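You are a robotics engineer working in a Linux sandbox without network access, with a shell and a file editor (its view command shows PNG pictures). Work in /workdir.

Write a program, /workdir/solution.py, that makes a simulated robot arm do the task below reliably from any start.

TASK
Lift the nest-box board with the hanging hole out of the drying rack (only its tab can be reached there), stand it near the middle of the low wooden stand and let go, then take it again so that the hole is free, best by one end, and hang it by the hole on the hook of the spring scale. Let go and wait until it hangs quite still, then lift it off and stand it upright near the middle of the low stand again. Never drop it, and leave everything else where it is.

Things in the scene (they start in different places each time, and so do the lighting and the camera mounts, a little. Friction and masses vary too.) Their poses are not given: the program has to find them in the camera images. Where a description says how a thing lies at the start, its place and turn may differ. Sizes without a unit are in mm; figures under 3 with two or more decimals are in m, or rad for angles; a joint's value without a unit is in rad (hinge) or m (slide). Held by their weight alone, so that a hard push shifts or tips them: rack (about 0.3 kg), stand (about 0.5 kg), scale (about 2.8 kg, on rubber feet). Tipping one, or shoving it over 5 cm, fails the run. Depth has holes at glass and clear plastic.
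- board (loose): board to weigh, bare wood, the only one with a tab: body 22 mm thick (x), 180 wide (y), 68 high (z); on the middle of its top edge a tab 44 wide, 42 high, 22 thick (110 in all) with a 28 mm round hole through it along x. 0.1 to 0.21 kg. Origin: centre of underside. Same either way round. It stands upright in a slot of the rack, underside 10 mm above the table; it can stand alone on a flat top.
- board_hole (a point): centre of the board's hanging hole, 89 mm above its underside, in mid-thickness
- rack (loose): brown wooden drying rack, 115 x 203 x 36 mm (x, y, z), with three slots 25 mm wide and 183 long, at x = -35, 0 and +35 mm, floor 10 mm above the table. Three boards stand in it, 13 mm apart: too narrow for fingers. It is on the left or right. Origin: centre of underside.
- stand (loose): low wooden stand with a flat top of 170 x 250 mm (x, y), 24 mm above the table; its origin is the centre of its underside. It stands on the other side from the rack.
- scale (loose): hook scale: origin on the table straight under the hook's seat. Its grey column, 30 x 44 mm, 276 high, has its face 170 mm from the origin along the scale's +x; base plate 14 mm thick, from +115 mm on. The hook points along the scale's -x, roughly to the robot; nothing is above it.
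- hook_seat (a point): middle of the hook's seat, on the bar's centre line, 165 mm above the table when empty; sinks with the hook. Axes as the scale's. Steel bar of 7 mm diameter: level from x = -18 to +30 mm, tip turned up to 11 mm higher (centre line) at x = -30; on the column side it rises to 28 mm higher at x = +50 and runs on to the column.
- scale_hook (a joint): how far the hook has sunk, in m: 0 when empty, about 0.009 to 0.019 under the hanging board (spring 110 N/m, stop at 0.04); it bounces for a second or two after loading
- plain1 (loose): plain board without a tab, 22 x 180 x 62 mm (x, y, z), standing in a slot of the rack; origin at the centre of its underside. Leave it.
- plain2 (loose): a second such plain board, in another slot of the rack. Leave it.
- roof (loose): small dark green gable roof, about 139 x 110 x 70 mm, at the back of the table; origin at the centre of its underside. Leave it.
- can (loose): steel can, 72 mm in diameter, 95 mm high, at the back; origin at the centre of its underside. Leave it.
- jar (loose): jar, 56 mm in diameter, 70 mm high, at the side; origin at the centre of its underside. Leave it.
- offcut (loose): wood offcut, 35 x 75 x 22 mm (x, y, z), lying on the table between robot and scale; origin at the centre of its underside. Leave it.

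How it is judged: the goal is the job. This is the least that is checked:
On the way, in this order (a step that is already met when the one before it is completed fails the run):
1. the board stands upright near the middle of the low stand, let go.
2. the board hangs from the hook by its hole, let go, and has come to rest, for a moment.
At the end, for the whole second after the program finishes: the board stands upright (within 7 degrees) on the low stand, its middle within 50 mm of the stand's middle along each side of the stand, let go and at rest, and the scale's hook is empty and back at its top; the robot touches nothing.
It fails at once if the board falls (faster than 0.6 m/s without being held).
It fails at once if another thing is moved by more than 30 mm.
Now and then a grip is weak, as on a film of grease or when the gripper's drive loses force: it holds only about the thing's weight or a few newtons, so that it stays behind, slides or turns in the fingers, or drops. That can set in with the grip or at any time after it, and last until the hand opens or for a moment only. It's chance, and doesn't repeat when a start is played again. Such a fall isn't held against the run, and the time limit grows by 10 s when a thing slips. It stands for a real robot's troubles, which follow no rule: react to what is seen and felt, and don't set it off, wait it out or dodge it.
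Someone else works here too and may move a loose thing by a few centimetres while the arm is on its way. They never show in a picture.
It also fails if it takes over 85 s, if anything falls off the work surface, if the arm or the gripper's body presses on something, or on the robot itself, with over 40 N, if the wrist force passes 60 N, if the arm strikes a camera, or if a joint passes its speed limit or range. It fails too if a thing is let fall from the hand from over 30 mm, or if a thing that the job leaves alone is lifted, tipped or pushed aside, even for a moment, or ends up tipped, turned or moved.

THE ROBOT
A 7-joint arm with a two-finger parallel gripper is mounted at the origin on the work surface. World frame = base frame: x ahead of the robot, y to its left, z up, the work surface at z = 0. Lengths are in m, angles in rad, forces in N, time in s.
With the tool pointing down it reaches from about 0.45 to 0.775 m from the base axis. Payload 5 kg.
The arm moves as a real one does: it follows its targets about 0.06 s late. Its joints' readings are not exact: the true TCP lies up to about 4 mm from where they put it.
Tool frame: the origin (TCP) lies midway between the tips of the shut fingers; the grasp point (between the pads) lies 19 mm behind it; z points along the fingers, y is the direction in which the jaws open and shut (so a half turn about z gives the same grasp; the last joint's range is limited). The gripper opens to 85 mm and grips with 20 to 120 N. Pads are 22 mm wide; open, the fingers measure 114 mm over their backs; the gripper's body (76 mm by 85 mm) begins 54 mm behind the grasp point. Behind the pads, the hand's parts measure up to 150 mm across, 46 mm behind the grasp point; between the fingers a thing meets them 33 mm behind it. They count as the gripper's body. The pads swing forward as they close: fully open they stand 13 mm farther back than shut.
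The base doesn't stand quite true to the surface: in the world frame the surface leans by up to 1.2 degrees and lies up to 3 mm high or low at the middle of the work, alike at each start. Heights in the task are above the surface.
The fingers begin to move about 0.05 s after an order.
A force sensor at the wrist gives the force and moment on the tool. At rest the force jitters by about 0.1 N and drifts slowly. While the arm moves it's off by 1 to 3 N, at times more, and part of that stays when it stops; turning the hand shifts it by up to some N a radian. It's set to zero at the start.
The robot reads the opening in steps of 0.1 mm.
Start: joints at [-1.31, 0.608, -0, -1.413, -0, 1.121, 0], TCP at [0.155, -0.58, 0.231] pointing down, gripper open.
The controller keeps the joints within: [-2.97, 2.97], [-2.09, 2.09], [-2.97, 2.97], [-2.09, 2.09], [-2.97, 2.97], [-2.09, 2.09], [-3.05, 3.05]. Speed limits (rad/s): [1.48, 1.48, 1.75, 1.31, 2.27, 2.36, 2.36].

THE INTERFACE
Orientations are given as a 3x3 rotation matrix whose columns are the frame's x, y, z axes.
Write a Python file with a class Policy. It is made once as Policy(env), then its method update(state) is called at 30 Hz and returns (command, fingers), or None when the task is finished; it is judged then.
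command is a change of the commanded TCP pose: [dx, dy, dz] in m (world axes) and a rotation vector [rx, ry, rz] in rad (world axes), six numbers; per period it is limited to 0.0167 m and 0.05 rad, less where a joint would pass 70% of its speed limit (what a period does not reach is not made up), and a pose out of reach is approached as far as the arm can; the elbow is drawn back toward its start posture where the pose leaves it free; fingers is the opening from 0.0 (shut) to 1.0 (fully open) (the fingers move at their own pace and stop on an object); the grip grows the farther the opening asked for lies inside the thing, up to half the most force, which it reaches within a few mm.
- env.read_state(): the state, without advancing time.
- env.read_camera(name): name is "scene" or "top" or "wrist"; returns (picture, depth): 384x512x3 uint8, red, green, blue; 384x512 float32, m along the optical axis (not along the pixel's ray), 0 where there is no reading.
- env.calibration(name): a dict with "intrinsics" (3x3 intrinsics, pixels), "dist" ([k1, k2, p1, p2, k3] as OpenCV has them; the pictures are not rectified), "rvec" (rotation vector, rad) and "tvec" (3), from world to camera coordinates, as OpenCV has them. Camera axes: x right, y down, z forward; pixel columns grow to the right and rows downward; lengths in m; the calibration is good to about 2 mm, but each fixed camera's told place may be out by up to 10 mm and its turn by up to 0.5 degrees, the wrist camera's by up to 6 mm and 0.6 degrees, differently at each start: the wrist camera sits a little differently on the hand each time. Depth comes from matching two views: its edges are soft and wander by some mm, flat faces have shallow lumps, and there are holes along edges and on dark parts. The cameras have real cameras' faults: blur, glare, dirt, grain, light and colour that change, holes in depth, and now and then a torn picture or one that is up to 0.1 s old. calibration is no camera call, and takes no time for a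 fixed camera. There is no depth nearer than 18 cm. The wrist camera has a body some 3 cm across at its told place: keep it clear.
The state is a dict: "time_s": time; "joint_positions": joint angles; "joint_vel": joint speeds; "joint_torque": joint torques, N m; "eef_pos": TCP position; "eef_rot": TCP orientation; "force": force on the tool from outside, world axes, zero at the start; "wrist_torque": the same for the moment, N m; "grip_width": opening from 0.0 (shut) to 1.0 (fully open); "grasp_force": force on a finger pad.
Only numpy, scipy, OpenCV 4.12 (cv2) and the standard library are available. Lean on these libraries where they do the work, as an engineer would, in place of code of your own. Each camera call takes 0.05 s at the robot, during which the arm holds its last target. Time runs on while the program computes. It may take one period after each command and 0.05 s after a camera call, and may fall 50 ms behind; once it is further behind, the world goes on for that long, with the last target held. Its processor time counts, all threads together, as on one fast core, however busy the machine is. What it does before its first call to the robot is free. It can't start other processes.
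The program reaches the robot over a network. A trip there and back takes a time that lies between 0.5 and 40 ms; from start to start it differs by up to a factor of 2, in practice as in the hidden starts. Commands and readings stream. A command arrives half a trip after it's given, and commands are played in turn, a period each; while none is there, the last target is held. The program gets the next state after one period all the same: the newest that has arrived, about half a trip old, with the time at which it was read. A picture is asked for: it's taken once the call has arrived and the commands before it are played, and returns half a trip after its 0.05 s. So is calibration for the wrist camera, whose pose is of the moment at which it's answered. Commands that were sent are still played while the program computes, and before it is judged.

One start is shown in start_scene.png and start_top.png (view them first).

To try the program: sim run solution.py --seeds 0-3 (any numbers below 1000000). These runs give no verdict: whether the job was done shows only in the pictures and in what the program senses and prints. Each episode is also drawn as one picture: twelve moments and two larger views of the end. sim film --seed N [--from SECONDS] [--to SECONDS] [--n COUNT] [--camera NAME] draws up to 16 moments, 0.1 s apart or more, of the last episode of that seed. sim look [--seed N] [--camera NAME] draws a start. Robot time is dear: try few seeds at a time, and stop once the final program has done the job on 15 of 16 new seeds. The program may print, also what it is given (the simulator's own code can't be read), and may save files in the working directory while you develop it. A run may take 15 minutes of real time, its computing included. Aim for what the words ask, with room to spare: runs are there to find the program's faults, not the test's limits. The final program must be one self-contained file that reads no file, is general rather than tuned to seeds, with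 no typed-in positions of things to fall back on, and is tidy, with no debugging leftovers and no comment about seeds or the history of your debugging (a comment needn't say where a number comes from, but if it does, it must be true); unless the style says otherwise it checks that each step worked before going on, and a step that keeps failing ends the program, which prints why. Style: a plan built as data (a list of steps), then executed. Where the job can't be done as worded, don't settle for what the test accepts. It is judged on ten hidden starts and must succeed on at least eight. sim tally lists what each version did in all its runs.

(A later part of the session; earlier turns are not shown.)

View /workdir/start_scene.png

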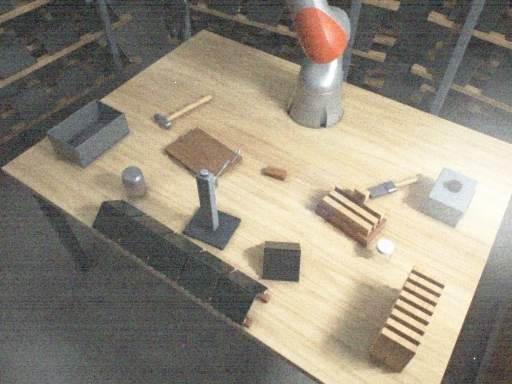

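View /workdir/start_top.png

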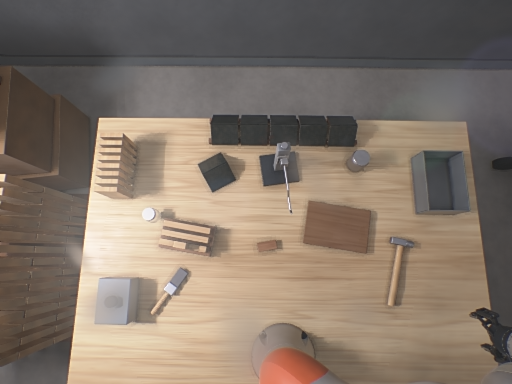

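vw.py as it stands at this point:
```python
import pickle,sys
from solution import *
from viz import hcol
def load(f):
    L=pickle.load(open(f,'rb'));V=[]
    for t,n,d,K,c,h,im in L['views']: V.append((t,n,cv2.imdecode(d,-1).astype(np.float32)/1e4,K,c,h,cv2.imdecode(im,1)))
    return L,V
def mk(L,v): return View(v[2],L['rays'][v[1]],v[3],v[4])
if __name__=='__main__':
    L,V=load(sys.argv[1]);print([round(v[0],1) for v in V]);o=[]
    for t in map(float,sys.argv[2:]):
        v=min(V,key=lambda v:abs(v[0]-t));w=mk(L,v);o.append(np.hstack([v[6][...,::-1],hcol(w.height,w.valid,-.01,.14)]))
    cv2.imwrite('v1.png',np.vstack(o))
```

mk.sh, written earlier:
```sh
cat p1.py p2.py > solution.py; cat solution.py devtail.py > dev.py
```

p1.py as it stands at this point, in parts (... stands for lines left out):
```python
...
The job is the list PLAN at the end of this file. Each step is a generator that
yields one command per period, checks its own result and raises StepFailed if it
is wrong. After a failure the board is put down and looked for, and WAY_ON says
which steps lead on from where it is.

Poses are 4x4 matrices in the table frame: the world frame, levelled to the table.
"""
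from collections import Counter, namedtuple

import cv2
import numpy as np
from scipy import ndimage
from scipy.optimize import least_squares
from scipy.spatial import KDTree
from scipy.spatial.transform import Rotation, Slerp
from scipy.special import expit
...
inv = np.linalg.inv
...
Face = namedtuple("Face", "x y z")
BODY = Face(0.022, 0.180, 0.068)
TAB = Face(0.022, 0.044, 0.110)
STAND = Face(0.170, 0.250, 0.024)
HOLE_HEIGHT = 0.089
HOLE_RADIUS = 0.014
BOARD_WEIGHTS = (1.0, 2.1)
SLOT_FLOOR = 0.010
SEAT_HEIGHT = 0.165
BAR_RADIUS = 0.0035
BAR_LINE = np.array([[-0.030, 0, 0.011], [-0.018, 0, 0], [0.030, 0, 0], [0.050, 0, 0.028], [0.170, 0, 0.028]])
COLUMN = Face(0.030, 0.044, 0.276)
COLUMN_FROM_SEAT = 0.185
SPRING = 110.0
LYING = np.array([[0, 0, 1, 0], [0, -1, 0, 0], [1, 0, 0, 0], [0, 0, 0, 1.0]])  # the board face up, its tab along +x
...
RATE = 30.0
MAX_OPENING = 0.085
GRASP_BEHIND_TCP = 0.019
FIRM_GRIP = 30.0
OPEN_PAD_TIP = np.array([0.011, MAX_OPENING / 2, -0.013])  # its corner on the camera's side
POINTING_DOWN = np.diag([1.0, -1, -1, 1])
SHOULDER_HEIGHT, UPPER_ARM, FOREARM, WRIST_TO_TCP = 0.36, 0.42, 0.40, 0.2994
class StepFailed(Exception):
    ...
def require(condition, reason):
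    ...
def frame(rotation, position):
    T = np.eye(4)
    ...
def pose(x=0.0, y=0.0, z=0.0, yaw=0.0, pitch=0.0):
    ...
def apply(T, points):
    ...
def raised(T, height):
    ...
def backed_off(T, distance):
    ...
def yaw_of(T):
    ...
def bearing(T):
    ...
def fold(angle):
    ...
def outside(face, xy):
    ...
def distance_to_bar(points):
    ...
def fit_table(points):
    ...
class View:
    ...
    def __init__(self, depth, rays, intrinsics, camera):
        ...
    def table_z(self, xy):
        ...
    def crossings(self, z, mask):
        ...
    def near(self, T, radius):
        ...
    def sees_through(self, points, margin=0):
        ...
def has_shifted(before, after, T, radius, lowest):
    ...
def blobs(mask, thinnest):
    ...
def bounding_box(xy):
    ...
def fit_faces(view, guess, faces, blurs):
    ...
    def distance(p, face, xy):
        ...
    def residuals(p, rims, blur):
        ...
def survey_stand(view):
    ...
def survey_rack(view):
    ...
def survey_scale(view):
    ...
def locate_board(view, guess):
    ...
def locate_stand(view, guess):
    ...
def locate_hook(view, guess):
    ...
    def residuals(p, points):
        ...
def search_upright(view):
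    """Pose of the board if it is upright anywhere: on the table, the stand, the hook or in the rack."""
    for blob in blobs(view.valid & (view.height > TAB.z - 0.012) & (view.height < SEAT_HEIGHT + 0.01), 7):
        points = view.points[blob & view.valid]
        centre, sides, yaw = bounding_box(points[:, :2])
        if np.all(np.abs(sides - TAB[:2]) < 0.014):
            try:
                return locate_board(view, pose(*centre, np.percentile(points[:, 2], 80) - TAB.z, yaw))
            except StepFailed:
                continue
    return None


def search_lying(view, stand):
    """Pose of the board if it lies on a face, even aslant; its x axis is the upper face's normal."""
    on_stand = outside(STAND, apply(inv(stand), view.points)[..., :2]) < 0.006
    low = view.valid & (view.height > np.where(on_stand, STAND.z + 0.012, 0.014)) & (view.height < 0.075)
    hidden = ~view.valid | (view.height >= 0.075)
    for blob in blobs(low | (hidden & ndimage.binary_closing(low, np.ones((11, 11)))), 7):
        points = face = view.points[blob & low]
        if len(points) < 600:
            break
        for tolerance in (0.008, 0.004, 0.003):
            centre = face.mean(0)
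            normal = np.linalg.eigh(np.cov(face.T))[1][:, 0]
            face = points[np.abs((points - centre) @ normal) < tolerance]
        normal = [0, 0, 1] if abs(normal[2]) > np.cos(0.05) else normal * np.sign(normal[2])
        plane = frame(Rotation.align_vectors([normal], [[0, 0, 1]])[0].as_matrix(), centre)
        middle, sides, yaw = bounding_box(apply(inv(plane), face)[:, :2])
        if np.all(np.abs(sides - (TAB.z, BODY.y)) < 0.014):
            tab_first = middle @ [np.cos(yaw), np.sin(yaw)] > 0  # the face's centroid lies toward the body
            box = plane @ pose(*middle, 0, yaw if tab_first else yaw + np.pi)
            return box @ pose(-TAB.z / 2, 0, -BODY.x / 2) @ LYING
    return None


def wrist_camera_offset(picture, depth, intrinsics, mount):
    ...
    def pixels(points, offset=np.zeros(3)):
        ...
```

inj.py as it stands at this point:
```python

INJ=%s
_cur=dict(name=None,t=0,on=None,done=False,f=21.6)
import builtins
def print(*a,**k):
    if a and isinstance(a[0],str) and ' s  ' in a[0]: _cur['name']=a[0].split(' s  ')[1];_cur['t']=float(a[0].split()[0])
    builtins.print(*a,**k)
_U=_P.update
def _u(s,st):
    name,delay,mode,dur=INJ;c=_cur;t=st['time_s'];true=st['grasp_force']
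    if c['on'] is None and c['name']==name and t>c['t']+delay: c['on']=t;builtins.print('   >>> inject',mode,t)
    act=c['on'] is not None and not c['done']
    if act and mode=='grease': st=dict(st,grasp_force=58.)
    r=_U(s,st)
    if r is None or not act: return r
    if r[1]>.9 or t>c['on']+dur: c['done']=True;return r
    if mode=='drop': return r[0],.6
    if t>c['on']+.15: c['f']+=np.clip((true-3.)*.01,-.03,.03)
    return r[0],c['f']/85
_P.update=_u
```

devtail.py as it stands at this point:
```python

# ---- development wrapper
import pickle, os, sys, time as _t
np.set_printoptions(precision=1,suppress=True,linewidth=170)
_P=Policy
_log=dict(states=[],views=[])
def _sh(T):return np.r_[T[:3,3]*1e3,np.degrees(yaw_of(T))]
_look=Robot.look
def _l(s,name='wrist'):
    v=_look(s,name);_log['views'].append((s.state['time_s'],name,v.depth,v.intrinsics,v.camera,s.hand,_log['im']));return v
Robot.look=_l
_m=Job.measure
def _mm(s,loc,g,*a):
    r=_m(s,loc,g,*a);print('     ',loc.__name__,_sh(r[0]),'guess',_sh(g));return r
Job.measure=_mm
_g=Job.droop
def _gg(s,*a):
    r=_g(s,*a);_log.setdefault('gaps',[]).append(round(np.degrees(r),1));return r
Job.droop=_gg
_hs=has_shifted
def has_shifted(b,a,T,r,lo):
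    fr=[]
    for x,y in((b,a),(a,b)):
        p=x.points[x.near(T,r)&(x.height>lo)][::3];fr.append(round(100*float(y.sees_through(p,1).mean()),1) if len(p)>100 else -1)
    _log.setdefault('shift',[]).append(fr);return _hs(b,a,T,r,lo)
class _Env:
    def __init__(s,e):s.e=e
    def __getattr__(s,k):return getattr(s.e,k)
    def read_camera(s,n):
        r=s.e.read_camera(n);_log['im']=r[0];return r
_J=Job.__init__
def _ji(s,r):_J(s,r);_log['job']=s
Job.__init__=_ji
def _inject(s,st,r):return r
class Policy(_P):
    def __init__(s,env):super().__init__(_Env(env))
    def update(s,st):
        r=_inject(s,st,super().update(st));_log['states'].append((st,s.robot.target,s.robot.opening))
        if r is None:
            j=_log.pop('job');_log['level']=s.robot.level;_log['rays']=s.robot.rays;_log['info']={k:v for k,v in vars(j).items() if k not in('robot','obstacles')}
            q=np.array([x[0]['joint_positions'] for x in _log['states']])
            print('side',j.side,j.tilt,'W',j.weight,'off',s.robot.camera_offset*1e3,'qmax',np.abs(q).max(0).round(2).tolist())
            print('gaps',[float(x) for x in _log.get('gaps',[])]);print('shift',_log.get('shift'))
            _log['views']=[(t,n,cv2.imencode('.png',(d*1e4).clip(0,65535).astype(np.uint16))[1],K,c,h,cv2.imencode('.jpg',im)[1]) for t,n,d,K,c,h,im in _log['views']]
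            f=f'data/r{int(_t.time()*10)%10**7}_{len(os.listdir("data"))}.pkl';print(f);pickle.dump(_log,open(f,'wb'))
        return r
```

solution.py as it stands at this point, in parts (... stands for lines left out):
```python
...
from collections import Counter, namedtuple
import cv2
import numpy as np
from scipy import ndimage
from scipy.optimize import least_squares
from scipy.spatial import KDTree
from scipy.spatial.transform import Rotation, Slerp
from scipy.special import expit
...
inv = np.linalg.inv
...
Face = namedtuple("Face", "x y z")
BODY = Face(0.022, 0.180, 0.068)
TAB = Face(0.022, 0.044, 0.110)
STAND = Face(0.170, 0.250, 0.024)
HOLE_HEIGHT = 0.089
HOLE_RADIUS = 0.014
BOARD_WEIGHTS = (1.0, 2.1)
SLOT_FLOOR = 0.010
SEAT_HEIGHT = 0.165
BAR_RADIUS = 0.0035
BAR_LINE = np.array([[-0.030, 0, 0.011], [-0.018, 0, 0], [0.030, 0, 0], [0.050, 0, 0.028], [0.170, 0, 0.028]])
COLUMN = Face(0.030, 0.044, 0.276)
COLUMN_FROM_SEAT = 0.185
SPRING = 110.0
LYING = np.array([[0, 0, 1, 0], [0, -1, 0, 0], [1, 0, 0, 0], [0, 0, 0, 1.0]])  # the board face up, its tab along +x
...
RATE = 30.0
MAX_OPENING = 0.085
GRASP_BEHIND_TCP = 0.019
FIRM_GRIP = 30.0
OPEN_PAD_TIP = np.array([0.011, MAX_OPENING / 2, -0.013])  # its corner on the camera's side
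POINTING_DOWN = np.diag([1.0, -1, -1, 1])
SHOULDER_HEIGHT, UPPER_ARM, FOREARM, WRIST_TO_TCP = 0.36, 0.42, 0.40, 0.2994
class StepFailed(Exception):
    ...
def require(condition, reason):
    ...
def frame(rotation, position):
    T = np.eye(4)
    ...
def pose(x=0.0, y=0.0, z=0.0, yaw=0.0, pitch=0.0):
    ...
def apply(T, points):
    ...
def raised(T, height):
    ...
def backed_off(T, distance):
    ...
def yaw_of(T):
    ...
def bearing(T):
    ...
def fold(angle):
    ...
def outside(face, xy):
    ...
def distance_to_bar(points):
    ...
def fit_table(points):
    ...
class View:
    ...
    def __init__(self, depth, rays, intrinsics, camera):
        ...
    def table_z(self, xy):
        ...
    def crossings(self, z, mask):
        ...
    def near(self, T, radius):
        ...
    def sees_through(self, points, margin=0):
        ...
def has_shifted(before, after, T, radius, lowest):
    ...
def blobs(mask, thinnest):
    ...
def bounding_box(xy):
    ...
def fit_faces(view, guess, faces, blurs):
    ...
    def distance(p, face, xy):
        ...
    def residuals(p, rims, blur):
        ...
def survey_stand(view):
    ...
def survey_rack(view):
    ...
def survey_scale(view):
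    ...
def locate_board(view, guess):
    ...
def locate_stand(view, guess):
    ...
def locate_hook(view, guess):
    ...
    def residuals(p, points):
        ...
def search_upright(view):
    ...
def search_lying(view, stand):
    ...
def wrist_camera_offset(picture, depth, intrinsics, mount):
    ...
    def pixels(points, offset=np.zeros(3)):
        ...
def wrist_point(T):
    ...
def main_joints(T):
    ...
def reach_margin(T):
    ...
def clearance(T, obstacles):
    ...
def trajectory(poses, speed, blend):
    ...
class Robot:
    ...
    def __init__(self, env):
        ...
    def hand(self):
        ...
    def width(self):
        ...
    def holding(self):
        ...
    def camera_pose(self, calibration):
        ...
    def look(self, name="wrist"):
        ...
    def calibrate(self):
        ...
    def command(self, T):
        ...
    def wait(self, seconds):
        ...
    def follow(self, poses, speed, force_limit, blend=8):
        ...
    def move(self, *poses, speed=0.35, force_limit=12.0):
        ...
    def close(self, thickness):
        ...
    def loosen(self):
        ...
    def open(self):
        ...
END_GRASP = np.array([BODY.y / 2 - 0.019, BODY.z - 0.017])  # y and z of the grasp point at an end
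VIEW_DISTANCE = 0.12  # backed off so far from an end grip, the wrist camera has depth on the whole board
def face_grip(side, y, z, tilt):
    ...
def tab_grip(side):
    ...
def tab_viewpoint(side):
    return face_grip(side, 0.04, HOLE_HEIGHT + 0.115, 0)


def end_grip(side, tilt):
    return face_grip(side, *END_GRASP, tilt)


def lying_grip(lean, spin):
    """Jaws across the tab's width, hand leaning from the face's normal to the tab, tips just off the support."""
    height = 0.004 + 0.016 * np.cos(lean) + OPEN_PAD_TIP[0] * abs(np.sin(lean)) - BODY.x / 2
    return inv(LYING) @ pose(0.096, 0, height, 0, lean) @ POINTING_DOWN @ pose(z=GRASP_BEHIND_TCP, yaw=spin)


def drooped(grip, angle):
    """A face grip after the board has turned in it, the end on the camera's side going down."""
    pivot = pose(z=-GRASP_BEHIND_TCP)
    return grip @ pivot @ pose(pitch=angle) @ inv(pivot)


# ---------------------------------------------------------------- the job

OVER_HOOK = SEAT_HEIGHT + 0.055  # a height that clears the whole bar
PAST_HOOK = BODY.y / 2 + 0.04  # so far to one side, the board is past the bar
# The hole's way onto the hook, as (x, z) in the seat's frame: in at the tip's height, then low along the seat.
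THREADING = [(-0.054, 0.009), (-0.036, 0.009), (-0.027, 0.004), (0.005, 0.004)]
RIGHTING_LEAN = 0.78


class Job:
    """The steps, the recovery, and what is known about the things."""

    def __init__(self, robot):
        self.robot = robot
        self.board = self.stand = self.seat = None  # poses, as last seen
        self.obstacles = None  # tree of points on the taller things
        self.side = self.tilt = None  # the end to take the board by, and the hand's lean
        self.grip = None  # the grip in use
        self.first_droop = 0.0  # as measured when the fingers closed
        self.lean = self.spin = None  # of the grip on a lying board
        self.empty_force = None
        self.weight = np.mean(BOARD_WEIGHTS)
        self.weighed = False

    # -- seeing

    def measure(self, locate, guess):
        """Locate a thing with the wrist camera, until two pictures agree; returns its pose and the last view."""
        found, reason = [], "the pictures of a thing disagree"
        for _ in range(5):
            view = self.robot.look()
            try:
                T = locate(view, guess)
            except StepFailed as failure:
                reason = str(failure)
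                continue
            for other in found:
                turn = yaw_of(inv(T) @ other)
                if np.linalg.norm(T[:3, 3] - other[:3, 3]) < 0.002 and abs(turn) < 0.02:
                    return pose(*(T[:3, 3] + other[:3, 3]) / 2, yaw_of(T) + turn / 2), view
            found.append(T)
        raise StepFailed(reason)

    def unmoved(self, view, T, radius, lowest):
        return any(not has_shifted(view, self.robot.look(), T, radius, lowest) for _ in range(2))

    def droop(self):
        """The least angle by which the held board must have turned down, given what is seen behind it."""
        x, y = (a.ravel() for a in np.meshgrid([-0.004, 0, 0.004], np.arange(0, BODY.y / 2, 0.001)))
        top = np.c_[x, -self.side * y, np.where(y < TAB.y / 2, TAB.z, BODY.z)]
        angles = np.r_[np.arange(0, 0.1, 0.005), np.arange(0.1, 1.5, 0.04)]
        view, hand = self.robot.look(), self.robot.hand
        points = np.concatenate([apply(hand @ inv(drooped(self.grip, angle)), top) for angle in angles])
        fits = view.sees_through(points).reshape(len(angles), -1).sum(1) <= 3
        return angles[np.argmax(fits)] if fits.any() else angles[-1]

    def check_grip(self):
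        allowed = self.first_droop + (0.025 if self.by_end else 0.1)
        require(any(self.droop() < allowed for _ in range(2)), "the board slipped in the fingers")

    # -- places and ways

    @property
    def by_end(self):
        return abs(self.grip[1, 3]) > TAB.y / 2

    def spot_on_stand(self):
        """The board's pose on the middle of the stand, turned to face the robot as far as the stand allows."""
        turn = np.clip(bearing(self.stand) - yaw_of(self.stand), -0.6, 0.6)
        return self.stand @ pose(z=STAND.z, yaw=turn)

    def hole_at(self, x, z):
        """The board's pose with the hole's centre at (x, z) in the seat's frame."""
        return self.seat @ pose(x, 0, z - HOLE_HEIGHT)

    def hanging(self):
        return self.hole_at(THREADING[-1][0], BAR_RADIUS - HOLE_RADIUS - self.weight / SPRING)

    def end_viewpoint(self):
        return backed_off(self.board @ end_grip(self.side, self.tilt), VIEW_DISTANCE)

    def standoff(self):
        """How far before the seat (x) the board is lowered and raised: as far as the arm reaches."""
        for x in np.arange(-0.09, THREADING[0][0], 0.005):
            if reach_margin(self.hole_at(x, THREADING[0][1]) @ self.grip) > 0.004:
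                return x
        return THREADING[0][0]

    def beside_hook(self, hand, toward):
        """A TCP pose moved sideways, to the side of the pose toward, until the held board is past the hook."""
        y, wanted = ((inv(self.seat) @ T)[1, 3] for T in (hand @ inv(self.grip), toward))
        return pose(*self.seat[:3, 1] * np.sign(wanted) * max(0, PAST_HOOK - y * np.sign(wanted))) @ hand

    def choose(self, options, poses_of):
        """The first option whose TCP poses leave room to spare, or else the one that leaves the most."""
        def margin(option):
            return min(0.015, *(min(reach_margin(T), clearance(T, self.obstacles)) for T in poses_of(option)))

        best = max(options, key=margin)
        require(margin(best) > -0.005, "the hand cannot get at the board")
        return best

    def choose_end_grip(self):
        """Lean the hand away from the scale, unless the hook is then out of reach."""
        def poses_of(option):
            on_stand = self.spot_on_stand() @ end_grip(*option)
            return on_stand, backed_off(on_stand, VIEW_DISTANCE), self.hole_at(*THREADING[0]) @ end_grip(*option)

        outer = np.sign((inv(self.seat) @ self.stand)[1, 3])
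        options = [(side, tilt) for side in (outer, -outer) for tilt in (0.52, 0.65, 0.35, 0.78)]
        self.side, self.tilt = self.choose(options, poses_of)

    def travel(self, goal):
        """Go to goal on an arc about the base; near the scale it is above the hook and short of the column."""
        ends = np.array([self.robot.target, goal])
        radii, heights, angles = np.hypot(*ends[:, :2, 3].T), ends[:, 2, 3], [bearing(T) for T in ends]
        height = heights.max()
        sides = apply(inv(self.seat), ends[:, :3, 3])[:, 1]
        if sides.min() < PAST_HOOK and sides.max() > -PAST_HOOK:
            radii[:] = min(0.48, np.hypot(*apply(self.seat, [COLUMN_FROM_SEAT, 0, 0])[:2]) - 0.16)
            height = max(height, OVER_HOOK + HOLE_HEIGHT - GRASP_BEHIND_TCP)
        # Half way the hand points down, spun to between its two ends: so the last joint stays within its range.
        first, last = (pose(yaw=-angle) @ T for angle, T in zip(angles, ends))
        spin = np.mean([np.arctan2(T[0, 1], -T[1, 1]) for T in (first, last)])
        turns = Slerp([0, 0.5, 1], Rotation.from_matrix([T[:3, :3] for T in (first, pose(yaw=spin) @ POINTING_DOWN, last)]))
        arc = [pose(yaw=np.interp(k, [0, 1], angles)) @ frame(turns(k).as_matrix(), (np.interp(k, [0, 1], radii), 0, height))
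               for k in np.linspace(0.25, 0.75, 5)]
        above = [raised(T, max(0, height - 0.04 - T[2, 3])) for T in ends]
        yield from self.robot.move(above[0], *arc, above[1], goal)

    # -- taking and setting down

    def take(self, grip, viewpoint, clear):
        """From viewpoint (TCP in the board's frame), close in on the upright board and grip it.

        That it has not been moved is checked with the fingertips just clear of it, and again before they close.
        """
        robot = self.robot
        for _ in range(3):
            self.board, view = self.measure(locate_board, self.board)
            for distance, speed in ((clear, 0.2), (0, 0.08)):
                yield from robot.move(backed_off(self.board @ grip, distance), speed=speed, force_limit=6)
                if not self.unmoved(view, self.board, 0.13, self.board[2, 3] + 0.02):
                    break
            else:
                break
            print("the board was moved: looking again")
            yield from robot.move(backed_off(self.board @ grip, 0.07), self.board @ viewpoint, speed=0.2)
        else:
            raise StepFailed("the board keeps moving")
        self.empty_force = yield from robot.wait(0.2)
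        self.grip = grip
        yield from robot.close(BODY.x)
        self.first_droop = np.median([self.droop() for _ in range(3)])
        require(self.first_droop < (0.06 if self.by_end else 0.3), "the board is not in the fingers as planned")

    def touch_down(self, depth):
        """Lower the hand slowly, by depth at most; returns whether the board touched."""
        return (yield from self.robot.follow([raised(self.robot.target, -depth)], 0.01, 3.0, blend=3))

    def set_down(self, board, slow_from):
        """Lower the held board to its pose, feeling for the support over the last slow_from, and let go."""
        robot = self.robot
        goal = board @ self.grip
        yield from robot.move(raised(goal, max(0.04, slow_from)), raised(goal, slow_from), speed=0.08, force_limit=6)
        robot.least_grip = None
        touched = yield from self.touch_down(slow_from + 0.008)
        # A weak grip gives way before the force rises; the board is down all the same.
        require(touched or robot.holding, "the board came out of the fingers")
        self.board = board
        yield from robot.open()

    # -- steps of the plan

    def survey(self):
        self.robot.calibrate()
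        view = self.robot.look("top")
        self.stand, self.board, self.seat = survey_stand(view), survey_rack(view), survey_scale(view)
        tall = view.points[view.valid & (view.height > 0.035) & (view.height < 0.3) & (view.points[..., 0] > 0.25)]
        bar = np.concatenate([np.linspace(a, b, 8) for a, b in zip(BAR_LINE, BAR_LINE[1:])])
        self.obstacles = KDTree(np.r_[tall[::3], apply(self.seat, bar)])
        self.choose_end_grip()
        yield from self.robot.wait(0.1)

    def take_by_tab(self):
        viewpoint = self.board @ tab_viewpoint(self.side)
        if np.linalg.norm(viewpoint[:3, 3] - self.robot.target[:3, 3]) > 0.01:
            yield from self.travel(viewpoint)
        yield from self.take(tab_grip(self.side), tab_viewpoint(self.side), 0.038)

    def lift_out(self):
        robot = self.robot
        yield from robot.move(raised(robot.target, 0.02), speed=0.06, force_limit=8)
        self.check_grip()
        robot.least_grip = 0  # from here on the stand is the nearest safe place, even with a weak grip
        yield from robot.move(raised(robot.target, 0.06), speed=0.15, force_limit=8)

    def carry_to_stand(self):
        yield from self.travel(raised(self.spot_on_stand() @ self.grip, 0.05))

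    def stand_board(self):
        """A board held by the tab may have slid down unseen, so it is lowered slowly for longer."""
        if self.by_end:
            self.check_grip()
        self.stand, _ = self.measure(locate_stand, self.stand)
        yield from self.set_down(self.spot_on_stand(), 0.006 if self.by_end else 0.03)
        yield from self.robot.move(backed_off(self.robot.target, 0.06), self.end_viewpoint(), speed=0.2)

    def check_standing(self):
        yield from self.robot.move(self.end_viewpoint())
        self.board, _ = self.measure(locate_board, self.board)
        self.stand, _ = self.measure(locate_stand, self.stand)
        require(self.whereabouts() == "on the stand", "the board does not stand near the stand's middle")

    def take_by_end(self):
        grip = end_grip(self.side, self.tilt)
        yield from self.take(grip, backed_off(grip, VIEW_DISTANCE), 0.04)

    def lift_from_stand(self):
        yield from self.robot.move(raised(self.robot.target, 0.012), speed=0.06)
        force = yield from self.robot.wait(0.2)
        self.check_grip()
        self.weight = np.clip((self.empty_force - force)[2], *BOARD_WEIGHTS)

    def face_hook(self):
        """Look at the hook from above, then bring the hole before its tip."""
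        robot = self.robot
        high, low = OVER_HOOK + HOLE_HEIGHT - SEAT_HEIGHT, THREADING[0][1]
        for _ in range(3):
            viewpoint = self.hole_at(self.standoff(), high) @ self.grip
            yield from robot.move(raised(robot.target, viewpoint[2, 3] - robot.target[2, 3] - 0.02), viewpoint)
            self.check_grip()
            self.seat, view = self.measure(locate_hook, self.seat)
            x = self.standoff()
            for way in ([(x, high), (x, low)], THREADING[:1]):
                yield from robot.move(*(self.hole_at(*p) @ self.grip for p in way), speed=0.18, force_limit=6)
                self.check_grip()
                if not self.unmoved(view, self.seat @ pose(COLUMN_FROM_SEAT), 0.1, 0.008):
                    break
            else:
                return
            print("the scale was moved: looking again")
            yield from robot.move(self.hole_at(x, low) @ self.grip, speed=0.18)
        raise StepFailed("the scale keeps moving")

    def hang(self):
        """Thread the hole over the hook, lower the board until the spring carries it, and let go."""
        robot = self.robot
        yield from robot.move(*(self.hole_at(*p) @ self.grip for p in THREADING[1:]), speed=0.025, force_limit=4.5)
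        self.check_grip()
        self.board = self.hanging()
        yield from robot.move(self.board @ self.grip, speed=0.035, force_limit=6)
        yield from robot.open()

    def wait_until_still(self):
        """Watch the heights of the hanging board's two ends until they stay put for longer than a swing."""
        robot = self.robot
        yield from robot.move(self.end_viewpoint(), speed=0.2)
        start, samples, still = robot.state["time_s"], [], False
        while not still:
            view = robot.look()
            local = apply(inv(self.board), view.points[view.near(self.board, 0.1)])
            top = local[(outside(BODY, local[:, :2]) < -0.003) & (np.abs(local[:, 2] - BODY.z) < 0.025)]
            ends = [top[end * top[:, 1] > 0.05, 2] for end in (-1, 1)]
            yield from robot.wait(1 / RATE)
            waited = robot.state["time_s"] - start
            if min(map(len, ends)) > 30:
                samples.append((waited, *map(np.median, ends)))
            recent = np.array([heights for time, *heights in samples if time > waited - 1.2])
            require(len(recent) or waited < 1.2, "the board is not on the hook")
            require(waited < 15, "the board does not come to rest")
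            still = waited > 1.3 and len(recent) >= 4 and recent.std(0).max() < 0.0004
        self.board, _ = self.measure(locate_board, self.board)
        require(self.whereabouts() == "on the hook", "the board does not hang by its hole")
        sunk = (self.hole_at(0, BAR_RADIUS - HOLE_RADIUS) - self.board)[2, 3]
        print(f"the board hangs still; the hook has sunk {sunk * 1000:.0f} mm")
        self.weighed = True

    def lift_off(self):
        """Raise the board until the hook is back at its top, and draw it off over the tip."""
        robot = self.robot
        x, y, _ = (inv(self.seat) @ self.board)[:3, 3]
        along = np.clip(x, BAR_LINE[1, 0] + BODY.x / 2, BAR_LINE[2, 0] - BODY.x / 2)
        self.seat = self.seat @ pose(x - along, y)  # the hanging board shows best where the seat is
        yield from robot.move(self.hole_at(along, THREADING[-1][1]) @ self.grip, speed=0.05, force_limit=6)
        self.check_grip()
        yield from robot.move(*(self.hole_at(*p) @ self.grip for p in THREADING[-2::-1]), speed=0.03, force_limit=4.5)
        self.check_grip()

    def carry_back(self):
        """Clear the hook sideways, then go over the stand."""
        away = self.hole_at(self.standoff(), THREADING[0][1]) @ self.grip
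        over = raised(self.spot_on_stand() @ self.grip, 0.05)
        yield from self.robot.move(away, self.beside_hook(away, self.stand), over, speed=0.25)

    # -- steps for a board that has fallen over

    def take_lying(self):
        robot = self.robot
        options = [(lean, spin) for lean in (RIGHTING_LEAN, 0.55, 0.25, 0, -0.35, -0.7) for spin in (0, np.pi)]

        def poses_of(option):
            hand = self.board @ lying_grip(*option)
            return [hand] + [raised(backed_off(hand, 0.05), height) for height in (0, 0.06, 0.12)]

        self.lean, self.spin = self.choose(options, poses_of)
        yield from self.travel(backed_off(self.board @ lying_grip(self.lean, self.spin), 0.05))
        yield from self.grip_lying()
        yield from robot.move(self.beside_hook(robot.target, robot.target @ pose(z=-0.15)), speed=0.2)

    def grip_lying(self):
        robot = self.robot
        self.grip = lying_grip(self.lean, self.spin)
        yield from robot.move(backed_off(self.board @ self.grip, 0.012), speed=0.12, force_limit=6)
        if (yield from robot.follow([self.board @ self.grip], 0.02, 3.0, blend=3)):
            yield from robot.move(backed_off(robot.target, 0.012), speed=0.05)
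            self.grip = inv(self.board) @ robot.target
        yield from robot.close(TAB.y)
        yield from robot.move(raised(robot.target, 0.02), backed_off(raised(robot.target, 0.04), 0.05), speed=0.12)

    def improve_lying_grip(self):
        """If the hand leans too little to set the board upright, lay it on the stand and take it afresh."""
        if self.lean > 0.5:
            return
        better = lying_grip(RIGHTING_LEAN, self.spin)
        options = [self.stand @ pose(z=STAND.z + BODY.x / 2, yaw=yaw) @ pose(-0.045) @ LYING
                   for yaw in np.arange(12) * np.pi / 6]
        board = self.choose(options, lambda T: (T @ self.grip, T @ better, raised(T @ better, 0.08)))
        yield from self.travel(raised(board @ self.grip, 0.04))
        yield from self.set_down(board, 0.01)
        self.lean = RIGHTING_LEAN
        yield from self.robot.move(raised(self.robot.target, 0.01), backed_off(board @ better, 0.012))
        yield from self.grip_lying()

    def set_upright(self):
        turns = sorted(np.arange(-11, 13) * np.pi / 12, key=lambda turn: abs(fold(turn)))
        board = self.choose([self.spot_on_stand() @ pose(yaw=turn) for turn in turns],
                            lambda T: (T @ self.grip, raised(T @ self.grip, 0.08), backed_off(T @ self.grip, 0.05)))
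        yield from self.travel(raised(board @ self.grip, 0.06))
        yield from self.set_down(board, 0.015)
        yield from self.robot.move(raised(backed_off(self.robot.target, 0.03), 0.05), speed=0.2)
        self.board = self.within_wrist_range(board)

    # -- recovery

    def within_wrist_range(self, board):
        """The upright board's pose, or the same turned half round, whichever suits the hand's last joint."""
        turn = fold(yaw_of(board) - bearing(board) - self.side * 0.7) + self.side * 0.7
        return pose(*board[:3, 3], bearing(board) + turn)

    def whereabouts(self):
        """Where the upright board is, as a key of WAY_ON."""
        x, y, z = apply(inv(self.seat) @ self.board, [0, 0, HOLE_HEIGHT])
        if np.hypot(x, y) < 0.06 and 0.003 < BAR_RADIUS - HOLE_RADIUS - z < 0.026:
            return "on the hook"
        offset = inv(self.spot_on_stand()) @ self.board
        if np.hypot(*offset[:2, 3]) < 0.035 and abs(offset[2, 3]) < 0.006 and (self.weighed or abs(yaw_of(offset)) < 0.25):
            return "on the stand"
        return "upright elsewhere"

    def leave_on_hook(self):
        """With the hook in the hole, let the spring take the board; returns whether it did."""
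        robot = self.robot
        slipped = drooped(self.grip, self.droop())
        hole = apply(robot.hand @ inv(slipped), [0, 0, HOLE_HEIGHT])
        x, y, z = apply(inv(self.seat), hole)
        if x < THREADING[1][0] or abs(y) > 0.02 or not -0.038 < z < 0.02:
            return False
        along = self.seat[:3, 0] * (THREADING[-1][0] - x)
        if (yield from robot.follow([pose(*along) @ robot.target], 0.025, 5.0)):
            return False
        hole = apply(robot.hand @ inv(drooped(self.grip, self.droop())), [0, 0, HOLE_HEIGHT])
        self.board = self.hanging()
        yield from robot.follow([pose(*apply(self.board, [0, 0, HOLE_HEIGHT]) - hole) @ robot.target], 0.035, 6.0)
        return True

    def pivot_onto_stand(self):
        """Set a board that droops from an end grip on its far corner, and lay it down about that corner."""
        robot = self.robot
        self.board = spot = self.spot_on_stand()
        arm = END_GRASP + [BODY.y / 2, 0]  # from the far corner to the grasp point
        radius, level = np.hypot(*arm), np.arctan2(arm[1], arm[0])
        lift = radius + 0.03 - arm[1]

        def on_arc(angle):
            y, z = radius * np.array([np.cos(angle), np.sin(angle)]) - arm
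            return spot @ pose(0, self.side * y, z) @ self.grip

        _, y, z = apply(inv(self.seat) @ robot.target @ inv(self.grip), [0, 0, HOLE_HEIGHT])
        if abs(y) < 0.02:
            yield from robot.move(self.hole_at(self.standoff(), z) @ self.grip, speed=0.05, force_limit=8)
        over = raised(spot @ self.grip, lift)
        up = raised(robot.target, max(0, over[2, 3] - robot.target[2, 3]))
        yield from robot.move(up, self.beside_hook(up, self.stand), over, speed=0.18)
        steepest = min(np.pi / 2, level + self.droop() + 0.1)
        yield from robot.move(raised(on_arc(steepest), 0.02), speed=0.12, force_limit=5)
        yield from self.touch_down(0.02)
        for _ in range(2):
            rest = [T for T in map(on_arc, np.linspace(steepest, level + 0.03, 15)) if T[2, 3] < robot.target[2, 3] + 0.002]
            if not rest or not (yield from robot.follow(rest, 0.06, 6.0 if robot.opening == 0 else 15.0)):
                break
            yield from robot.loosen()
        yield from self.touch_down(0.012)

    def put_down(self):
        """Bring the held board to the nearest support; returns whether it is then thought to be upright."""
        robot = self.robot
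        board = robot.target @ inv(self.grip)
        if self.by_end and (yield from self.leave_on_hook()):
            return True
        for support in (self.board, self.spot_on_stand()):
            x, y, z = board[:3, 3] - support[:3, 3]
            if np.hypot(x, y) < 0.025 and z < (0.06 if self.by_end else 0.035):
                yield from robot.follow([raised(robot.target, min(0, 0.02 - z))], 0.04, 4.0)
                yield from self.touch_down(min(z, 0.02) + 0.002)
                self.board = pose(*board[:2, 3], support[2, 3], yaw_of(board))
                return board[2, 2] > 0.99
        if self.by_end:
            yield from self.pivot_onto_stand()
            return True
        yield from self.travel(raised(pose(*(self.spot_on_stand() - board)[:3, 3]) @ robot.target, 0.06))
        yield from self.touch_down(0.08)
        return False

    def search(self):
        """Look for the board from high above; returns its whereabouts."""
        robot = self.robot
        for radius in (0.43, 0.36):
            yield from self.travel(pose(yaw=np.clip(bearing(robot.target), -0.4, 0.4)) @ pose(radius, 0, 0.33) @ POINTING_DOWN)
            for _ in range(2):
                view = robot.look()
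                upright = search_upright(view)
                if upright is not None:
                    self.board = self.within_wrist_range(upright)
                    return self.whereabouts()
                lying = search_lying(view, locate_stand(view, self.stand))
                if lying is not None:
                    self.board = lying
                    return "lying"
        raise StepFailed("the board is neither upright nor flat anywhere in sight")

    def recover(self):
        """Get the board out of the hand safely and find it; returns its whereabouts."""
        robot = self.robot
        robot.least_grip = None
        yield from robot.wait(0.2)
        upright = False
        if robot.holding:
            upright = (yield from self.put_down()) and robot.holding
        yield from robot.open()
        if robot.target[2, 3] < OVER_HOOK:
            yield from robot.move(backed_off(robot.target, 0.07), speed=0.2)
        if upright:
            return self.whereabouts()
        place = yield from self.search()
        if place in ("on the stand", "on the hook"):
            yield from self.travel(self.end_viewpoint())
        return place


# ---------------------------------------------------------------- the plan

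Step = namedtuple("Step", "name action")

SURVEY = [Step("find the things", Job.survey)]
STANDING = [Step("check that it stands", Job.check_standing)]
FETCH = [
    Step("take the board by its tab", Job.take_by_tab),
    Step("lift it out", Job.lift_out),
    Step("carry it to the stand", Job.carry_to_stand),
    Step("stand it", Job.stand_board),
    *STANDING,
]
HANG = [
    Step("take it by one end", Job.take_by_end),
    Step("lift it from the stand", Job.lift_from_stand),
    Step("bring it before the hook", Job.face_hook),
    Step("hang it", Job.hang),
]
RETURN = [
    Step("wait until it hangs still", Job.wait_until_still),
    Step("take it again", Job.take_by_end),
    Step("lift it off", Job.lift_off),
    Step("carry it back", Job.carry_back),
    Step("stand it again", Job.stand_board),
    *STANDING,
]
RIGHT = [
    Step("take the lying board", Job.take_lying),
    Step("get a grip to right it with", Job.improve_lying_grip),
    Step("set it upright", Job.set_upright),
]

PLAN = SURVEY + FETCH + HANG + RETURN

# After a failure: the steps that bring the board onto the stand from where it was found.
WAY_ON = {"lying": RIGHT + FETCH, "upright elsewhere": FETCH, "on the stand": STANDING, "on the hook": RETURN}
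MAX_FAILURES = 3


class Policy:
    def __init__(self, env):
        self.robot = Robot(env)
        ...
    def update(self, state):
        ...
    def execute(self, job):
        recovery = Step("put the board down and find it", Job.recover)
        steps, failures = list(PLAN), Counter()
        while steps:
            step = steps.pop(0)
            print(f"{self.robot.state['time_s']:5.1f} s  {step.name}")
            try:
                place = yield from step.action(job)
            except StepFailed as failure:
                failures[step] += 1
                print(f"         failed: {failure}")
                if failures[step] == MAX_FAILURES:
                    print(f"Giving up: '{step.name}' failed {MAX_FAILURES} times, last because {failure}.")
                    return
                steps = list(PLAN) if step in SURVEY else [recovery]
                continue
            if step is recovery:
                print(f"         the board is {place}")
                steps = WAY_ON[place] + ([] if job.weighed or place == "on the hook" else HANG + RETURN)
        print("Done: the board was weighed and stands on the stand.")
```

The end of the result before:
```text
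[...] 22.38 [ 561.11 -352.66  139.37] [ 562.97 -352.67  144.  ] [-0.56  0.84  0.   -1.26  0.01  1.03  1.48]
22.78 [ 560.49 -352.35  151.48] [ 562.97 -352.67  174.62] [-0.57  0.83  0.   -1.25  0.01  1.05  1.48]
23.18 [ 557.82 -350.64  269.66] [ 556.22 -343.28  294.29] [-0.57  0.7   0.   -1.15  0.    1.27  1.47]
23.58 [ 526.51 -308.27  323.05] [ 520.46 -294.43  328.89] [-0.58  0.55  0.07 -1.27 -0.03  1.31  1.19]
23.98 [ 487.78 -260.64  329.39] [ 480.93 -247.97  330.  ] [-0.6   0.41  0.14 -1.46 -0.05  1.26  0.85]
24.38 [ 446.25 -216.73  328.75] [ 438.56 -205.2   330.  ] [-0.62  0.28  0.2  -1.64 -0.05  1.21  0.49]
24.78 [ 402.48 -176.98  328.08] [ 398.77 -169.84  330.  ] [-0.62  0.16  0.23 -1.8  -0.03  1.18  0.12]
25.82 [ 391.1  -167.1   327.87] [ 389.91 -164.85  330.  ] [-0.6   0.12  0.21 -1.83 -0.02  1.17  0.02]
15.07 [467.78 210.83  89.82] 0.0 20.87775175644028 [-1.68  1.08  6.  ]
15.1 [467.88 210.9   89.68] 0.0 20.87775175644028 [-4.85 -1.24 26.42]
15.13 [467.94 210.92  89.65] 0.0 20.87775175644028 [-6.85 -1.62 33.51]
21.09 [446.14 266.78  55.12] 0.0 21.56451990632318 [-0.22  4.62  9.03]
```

```bash
cd /workdir; python3 - <<'E'
def rep(s,a,b):
    assert s.count(a)==1,(s.count(a),a);return s.replace(a,b)
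def between(s,a,b,new):
    i=s.index(a);j=s.index(b,i);return s[:i]+new+s[j:]
s=open('p2.py').read()
s=between(s,'def lying_grip(','def drooped(','''def lying_grip(x, y, heading, lean, spin, tips_ahead):
    """Grip at (x, y) in the LYING frame, the hand leaning toward heading and the fingertips just off the support."""
    height = 0.004 + tips_ahead * np.cos(lean) + OPEN_PAD_TIP[0] * abs(np.sin(lean)) - BODY.x / 2
    return inv(LYING) @ pose(x, y, height, heading, lean) @ POINTING_DOWN @ pose(z=GRASP_BEHIND_TCP, yaw=spin)


# A lying board can be set upright if it is held across its tab by a hand leaning well over.
# Held across one end it can only be moved to where such a grip is possible.
RIGHTING_GRIPS = [lying_grip(0.096, 0, 0, lean, spin, 0.016) for lean in (0.78, 0.55) for spin in (0, np.pi)]
SHIFTING_GRIPS = [lying_grip(BODY.z / 2, end * 0.068, end * np.pi / 2, lean, spin, 0.011)
                  for lean in (0, 0.35, 0.7, -0.35) for end in (1, -1) for spin in (0, np.pi)]


''')
s=rep(s,"RIGHTING_LEAN = 0.78\n","")
s=rep(s,"        self.lean = self.spin = None  # of the grip on a lying board\n","")
s=rep(s,'''        return abs(self.grip[1, 3]) > TAB.y / 2
''','''        """Whether the grip is an end grip on the upright board."""
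        return abs(self.grip[0, 1]) > 0.9 and abs(self.grip[1, 3]) > TAB.y / 2
''')
s=rep(s,'''    def choose(self, options, poses_of):''','''    def room(self, poses):
        """The least margin, in reach or in clearance, of the TCP poses."""
        return min(min(reach_margin(T), clearance(T, self.obstacles)) for T in poses)

    def choose(self, options, poses_of):''')
s=between(s,"        def margin(option):\n            return min(0.015","    def choose_end_grip",'''        best, most = None, -0.005
        for option in options:
            room = self.room(poses_of(option))
            if room > 0.015:
                return option
            if room > most:
                best, most = option, room
        require(best is not None, "the hand cannot get at the board")
        return best

''')
s=between(s,"    def touch_down(","    # -- steps of the plan",'''    def lift(self, height):
        """Lift the board just gripped; the force with which the closing fingers pressed it down is no resistance."""
        pressed = np.linalg.norm(self.robot.state["force"] - self.empty_force)
        yield from self.robot.move(raised(self.robot.target, height), speed=0.06, force_limit=8 + pressed)

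    def touch_down(self, depth, speed=0.01):
        """Lower the hand slowly, by depth at most; returns whether the board touched."""
        return (yield from self.robot.follow([raised(self.robot.target, -depth)], speed, 3.0, blend=3))

    def set_down(self, board, slow_from):
        """Lower the held board to its pose, feeling for the support over the last slow_from, and let go.

        A weak grip gives way before the force rises; the board is down all the same.
        """
        robot = self.robot
        goal = board @ self.grip
        yield from robot.move(raised(goal, 0.04), raised(goal, slow_from), speed=0.08, force_limit=6)
        robot.least_grip = None
        if slow_from <= LAST_BIT or not (yield from self.touch_down(slow_from - LAST_BIT)):
            yield from self.touch_down(LAST_BIT + 0.008, 0.006)
        require(robot.holding, "the board came out of the fingers")
        self.board = board
        yield from robot.open()

''')
s=rep(s,"# The hole's way onto","LAST_BIT = 0.003  # of the way down to a support, taken slowest: the arm is stiff\n# The hole's way onto")
s=rep(s,"0.006 if self.by_end else 0.03","LAST_BIT if self.by_end else 0.03")
s=rep(s,"        yield from robot.move(raised(robot.target, 0.02), speed=0.06, force_limit=8)\n","        yield from self.lift(0.02)\n")
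s=rep(s,"        yield from self.robot.move(raised(self.robot.target, 0.012), speed=0.06)\n","        yield from self.lift(0.012)\n")
s=between(s,"    def take_lying(","    # -- recovery",'''    def way_in(self, hand):
        """The poses that the hand passes on its way down to a lying board."""
        return [hand] + [raised(backed_off(hand, 0.05), height) for height in (0, 0.06, 0.12)]

    def take_lying(self, grips=RIGHTING_GRIPS + SHIFTING_GRIPS):
        robot = self.robot
        self.grip = self.choose(grips, lambda grip: self.way_in(self.board @ grip))
        hand = self.board @ self.grip
        yield from self.travel(backed_off(hand, 0.05))
        yield from robot.move(backed_off(hand, 0.018), speed=0.12, force_limit=6)
        if (yield from robot.follow([hand], 0.02, 3.0, blend=3)):
            require(np.linalg.norm(robot.target[:3, 3] - hand[:3, 3]) < 0.008, "a finger landed on something")
            yield from robot.move(backed_off(robot.target, 0.01), speed=0.05)
        self.empty_force = robot.state["force"]
        yield from robot.close(TAB.y if self.can_right else BODY.z)
        yield from self.lift(0.02)
        up = backed_off(raised(robot.target, 0.03), 0.03)
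        yield from robot.move(up, self.beside_hook(up, backed_off(up, 0.15)), speed=0.2)

    def get_righting_grip(self):
        """If the board is held by an end, lay it on the stand and take it by the tab."""
        if self.can_right:
            return
        boards = [self.stand @ pose(z=STAND.z + BODY.x / 2, yaw=yaw) @ pose(-0.045) @ LYING
                  for yaw in np.arange(12) * np.pi / 6]
        board, grip = self.choose([(T, grip) for grip in RIGHTING_GRIPS for T in boards],
                                  lambda option: [option[0] @ self.grip] + self.way_in(option[0] @ option[1]))
        yield from self.travel(raised(board @ self.grip, 0.04))
        yield from self.set_down(board, 0.012)
        yield from self.robot.move(raised(self.robot.target, 0.06), speed=0.2)
        yield from self.take_lying([grip])

    def set_upright(self):
        turns = sorted(np.arange(-11, 13) * np.pi / 12, key=lambda turn: abs(fold(turn)))
        board = self.choose([self.spot_on_stand() @ pose(yaw=turn) for turn in turns],
                            lambda T: (T @ self.grip, raised(backed_off(T @ self.grip, 0.03), 0.08)))
        yield from self.travel(raised(board @ self.grip, 0.06))
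        yield from self.set_down(board, 0.012)
        yield from self.robot.move(raised(backed_off(self.robot.target, 0.03), 0.08), speed=0.2)
        self.board = self.within_wrist_range(board)
        return (yield from self.go_to_board())

''')
s=rep(s,"    def spot_on_stand(self):",'''    @property
    def can_right(self):
        return any(self.grip is grip for grip in RIGHTING_GRIPS)

    def spot_on_stand(self):''')
s=rep(s,'''        if np.hypot(*offset[:2, 3]) < 0.035 and abs(offset[2, 3]) < 0.006 and (self.weighed or abs(yaw_of(offset)) < 0.25):
            return "on the stand"
        return "upright elsewhere"
''','''        handy = abs(yaw_of(offset)) < 0.15 or (abs(yaw_of(offset)) < 0.6 and self.room([self.end_viewpoint()]) > 0)
        if np.hypot(*offset[:2, 3]) < 0.035 and abs(offset[2, 3]) < 0.006 and handy:
            return "on the stand"
        return "upright elsewhere"

    def go_to_board(self):
        """Go to where the steps that lead on from the upright board's whereabouts begin, and return these."""
        place = self.whereabouts()
        if place != "upright elsewhere":
            yield from self.travel(self.end_viewpoint())
        return place
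''')
s=rep(s,'''        yield from self.travel(raised(pose(*(self.spot_on_stand() - board)[:3, 3]) @ robot.target, 0.06))
        yield from self.touch_down(0.08)
        return False
''','''        upright = board[2, 2] > 0.99
        spot = self.spot_on_stand() if upright else frame(board[:3, :3], apply(self.stand, [0, 0, STAND.z + BODY.x / 2]))
        yield from self.travel(raised(spot @ self.grip, 0.05))
        yield from self.set_down(spot, 0.03)
        return upright
''')
s=between(s,"    def search(self):","    def recover(self):",'''    def search(self):
        """Look for the board from high above, on one side of the hook and then the other; returns its whereabouts."""
        robot = self.robot
        near_side = 1 if bearing(robot.target) > bearing(self.seat) else -1
        near_radius = np.clip(np.hypot(*robot.target[:2, 3]) - 0.07, 0.44, 0.58)
        for side, radius in ((near_side, near_radius), (-near_side, 0.44)):
            yield from self.travel(pose(yaw=bearing(self.seat) + side * 0.45) @ pose(radius, 0, 0.33) @ POINTING_DOWN)
            for _ in range(2):
                view = robot.look()
                with suppress(StepFailed):
                    self.stand = locate_stand(view, self.stand)
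                upright = search_upright(view)
                if upright is not None:
                    self.board = self.within_wrist_range(upright)
                    return (yield from self.go_to_board())
                lying = search_lying(view, self.stand)
                if lying is not None:
                    self.board = lying
                    return "lying"
        raise StepFailed("the board is neither upright nor flat anywhere in sight")

''')
s=between(s,"        upright = False\n        if robot.holding","\n\n# ---------------------------------------------------------------- the plan",'''        upright = robot.holding and (yield from self.put_down())
        yield from robot.open()
        if robot.target[2, 3] < OVER_HOOK:
            yield from robot.move(backed_off(robot.target, 0.07), speed=0.2)
        return self.whereabouts() if upright else (yield from self.search())
''')
s=rep(s,"Job.improve_lying_grip","Job.get_righting_grip")
s=rep(s,'"lying": RIGHT + FETCH','"lying": RIGHT')
s=rep(s,"if step is recovery:","if place is not None:")
s=rep(s,"# After a failure: the steps that bring the board onto the stand from where it was found.","# When a step reports the board's whereabouts, the plan goes on with these steps, and then with the weighing if it is still due.")
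s=rep(s,"    def stand_board(self):\n","    def stand_board(self):\n")
s=rep(s,'''    def take_by_tab(self):
        viewpoint = self.board @ tab_viewpoint(self.side)
        if np.linalg.norm(viewpoint[:3, 3] - self.robot.target[:3, 3]) > 0.01:
            yield from self.travel(viewpoint)
''','''    def take_by_tab(self):
        viewpoint = self.board @ tab_viewpoint(self.side)
        near = np.abs(viewpoint - self.robot.target).max() < 0.08
        yield from self.robot.move(viewpoint) if near else self.travel(viewpoint)
''')
open('p2.py','w').write(s)
s=open('p1.py').read()
s=rep(s,"from collections import Counter, namedtuple\n","from collections import Counter, namedtuple\nfrom contextlib import suppress\n")
s=rep(s,'''            try:
                return locate_board(view, pose(*centre, np.percentile(points[:, 2], 80) - TAB.z, yaw))
            except StepFailed:
                continue
''','''            with suppress(StepFailed):
                return locate_board(view, pose(*centre, np.percentile(points[:, 2], 80) - TAB.z, yaw))
''')
s=rep(s,"np.where(on_stand, STAND.z + 0.012, 0.014)","np.where(on_stand, STAND.z + 0.012, 0.018)")
s=rep(s,"hidden & ndimage.binary_closing(low, np.ones((11, 11)))","hidden & (cv2.morphologyEx(low.astype(np.uint8), cv2.MORPH_CLOSE, np.ones((21, 21))) > 0)")
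s=rep(s,"    for blob in blobs(low | (hidden & (cv2.morphologyEx(low.astype(np.uint8), cv2.MORPH_CLOSE, np.ones((21, 21))) > 0)), 7):","    bridged = hidden & (cv2.morphologyEx(low.astype(np.uint8), cv2.MORPH_CLOSE, np.ones((21, 21))) > 0)\n    for blob in blobs(low | bridged, 5):")
s=rep(s,"        if len(points) < 600:\n            break","        if len(points) < 600:\n            continue")
open('p1.py','w').write(s)
s=open('inj.py').read().replace("return r[0],.6","return r[0],.33");open('inj.py','w').write(s)
s=open('devtail.py').read()
s=rep(s,"v=_look(s,name);","v=_look(s,name);v.i=len(_log['views']);")
s=rep(s,"    fr=[]\n","    fr=[];_log.setdefault('pairs',[]).append((b.i,a.i,T,r,lo))\n")
open('devtail.py','w').write(s)
E
sh mk.sh; cat > t3.py <<'E'
from vw import *
import time
np.set_printoptions(precision=3,suppress=True,linewidth=170)
L,V=load('data/r2252442_14.pkl')
for v in V[-12::2]:
    w=mk(L,v);t=time.time();r=search_lying(w,L['info']['stand']);print(v[0],search_upright(w),None if r is None else r[:3].ravel(),time.time()-t)
E
python3 t3.py
```

```text
25.1167 None None 0.04172539710998535
26.45 None [-0.127  0.003  0.992  0.452 -0.006 -1.     0.002 -0.011  0.992 -0.006  0.127  0.008] 0.03270411491394043
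27.775 None None 0.09997868537902832
28.9667 None None 0.038362979888916016
30.3 None None 0.03664064407348633
31.4417 None None 0.03700900077819824
```

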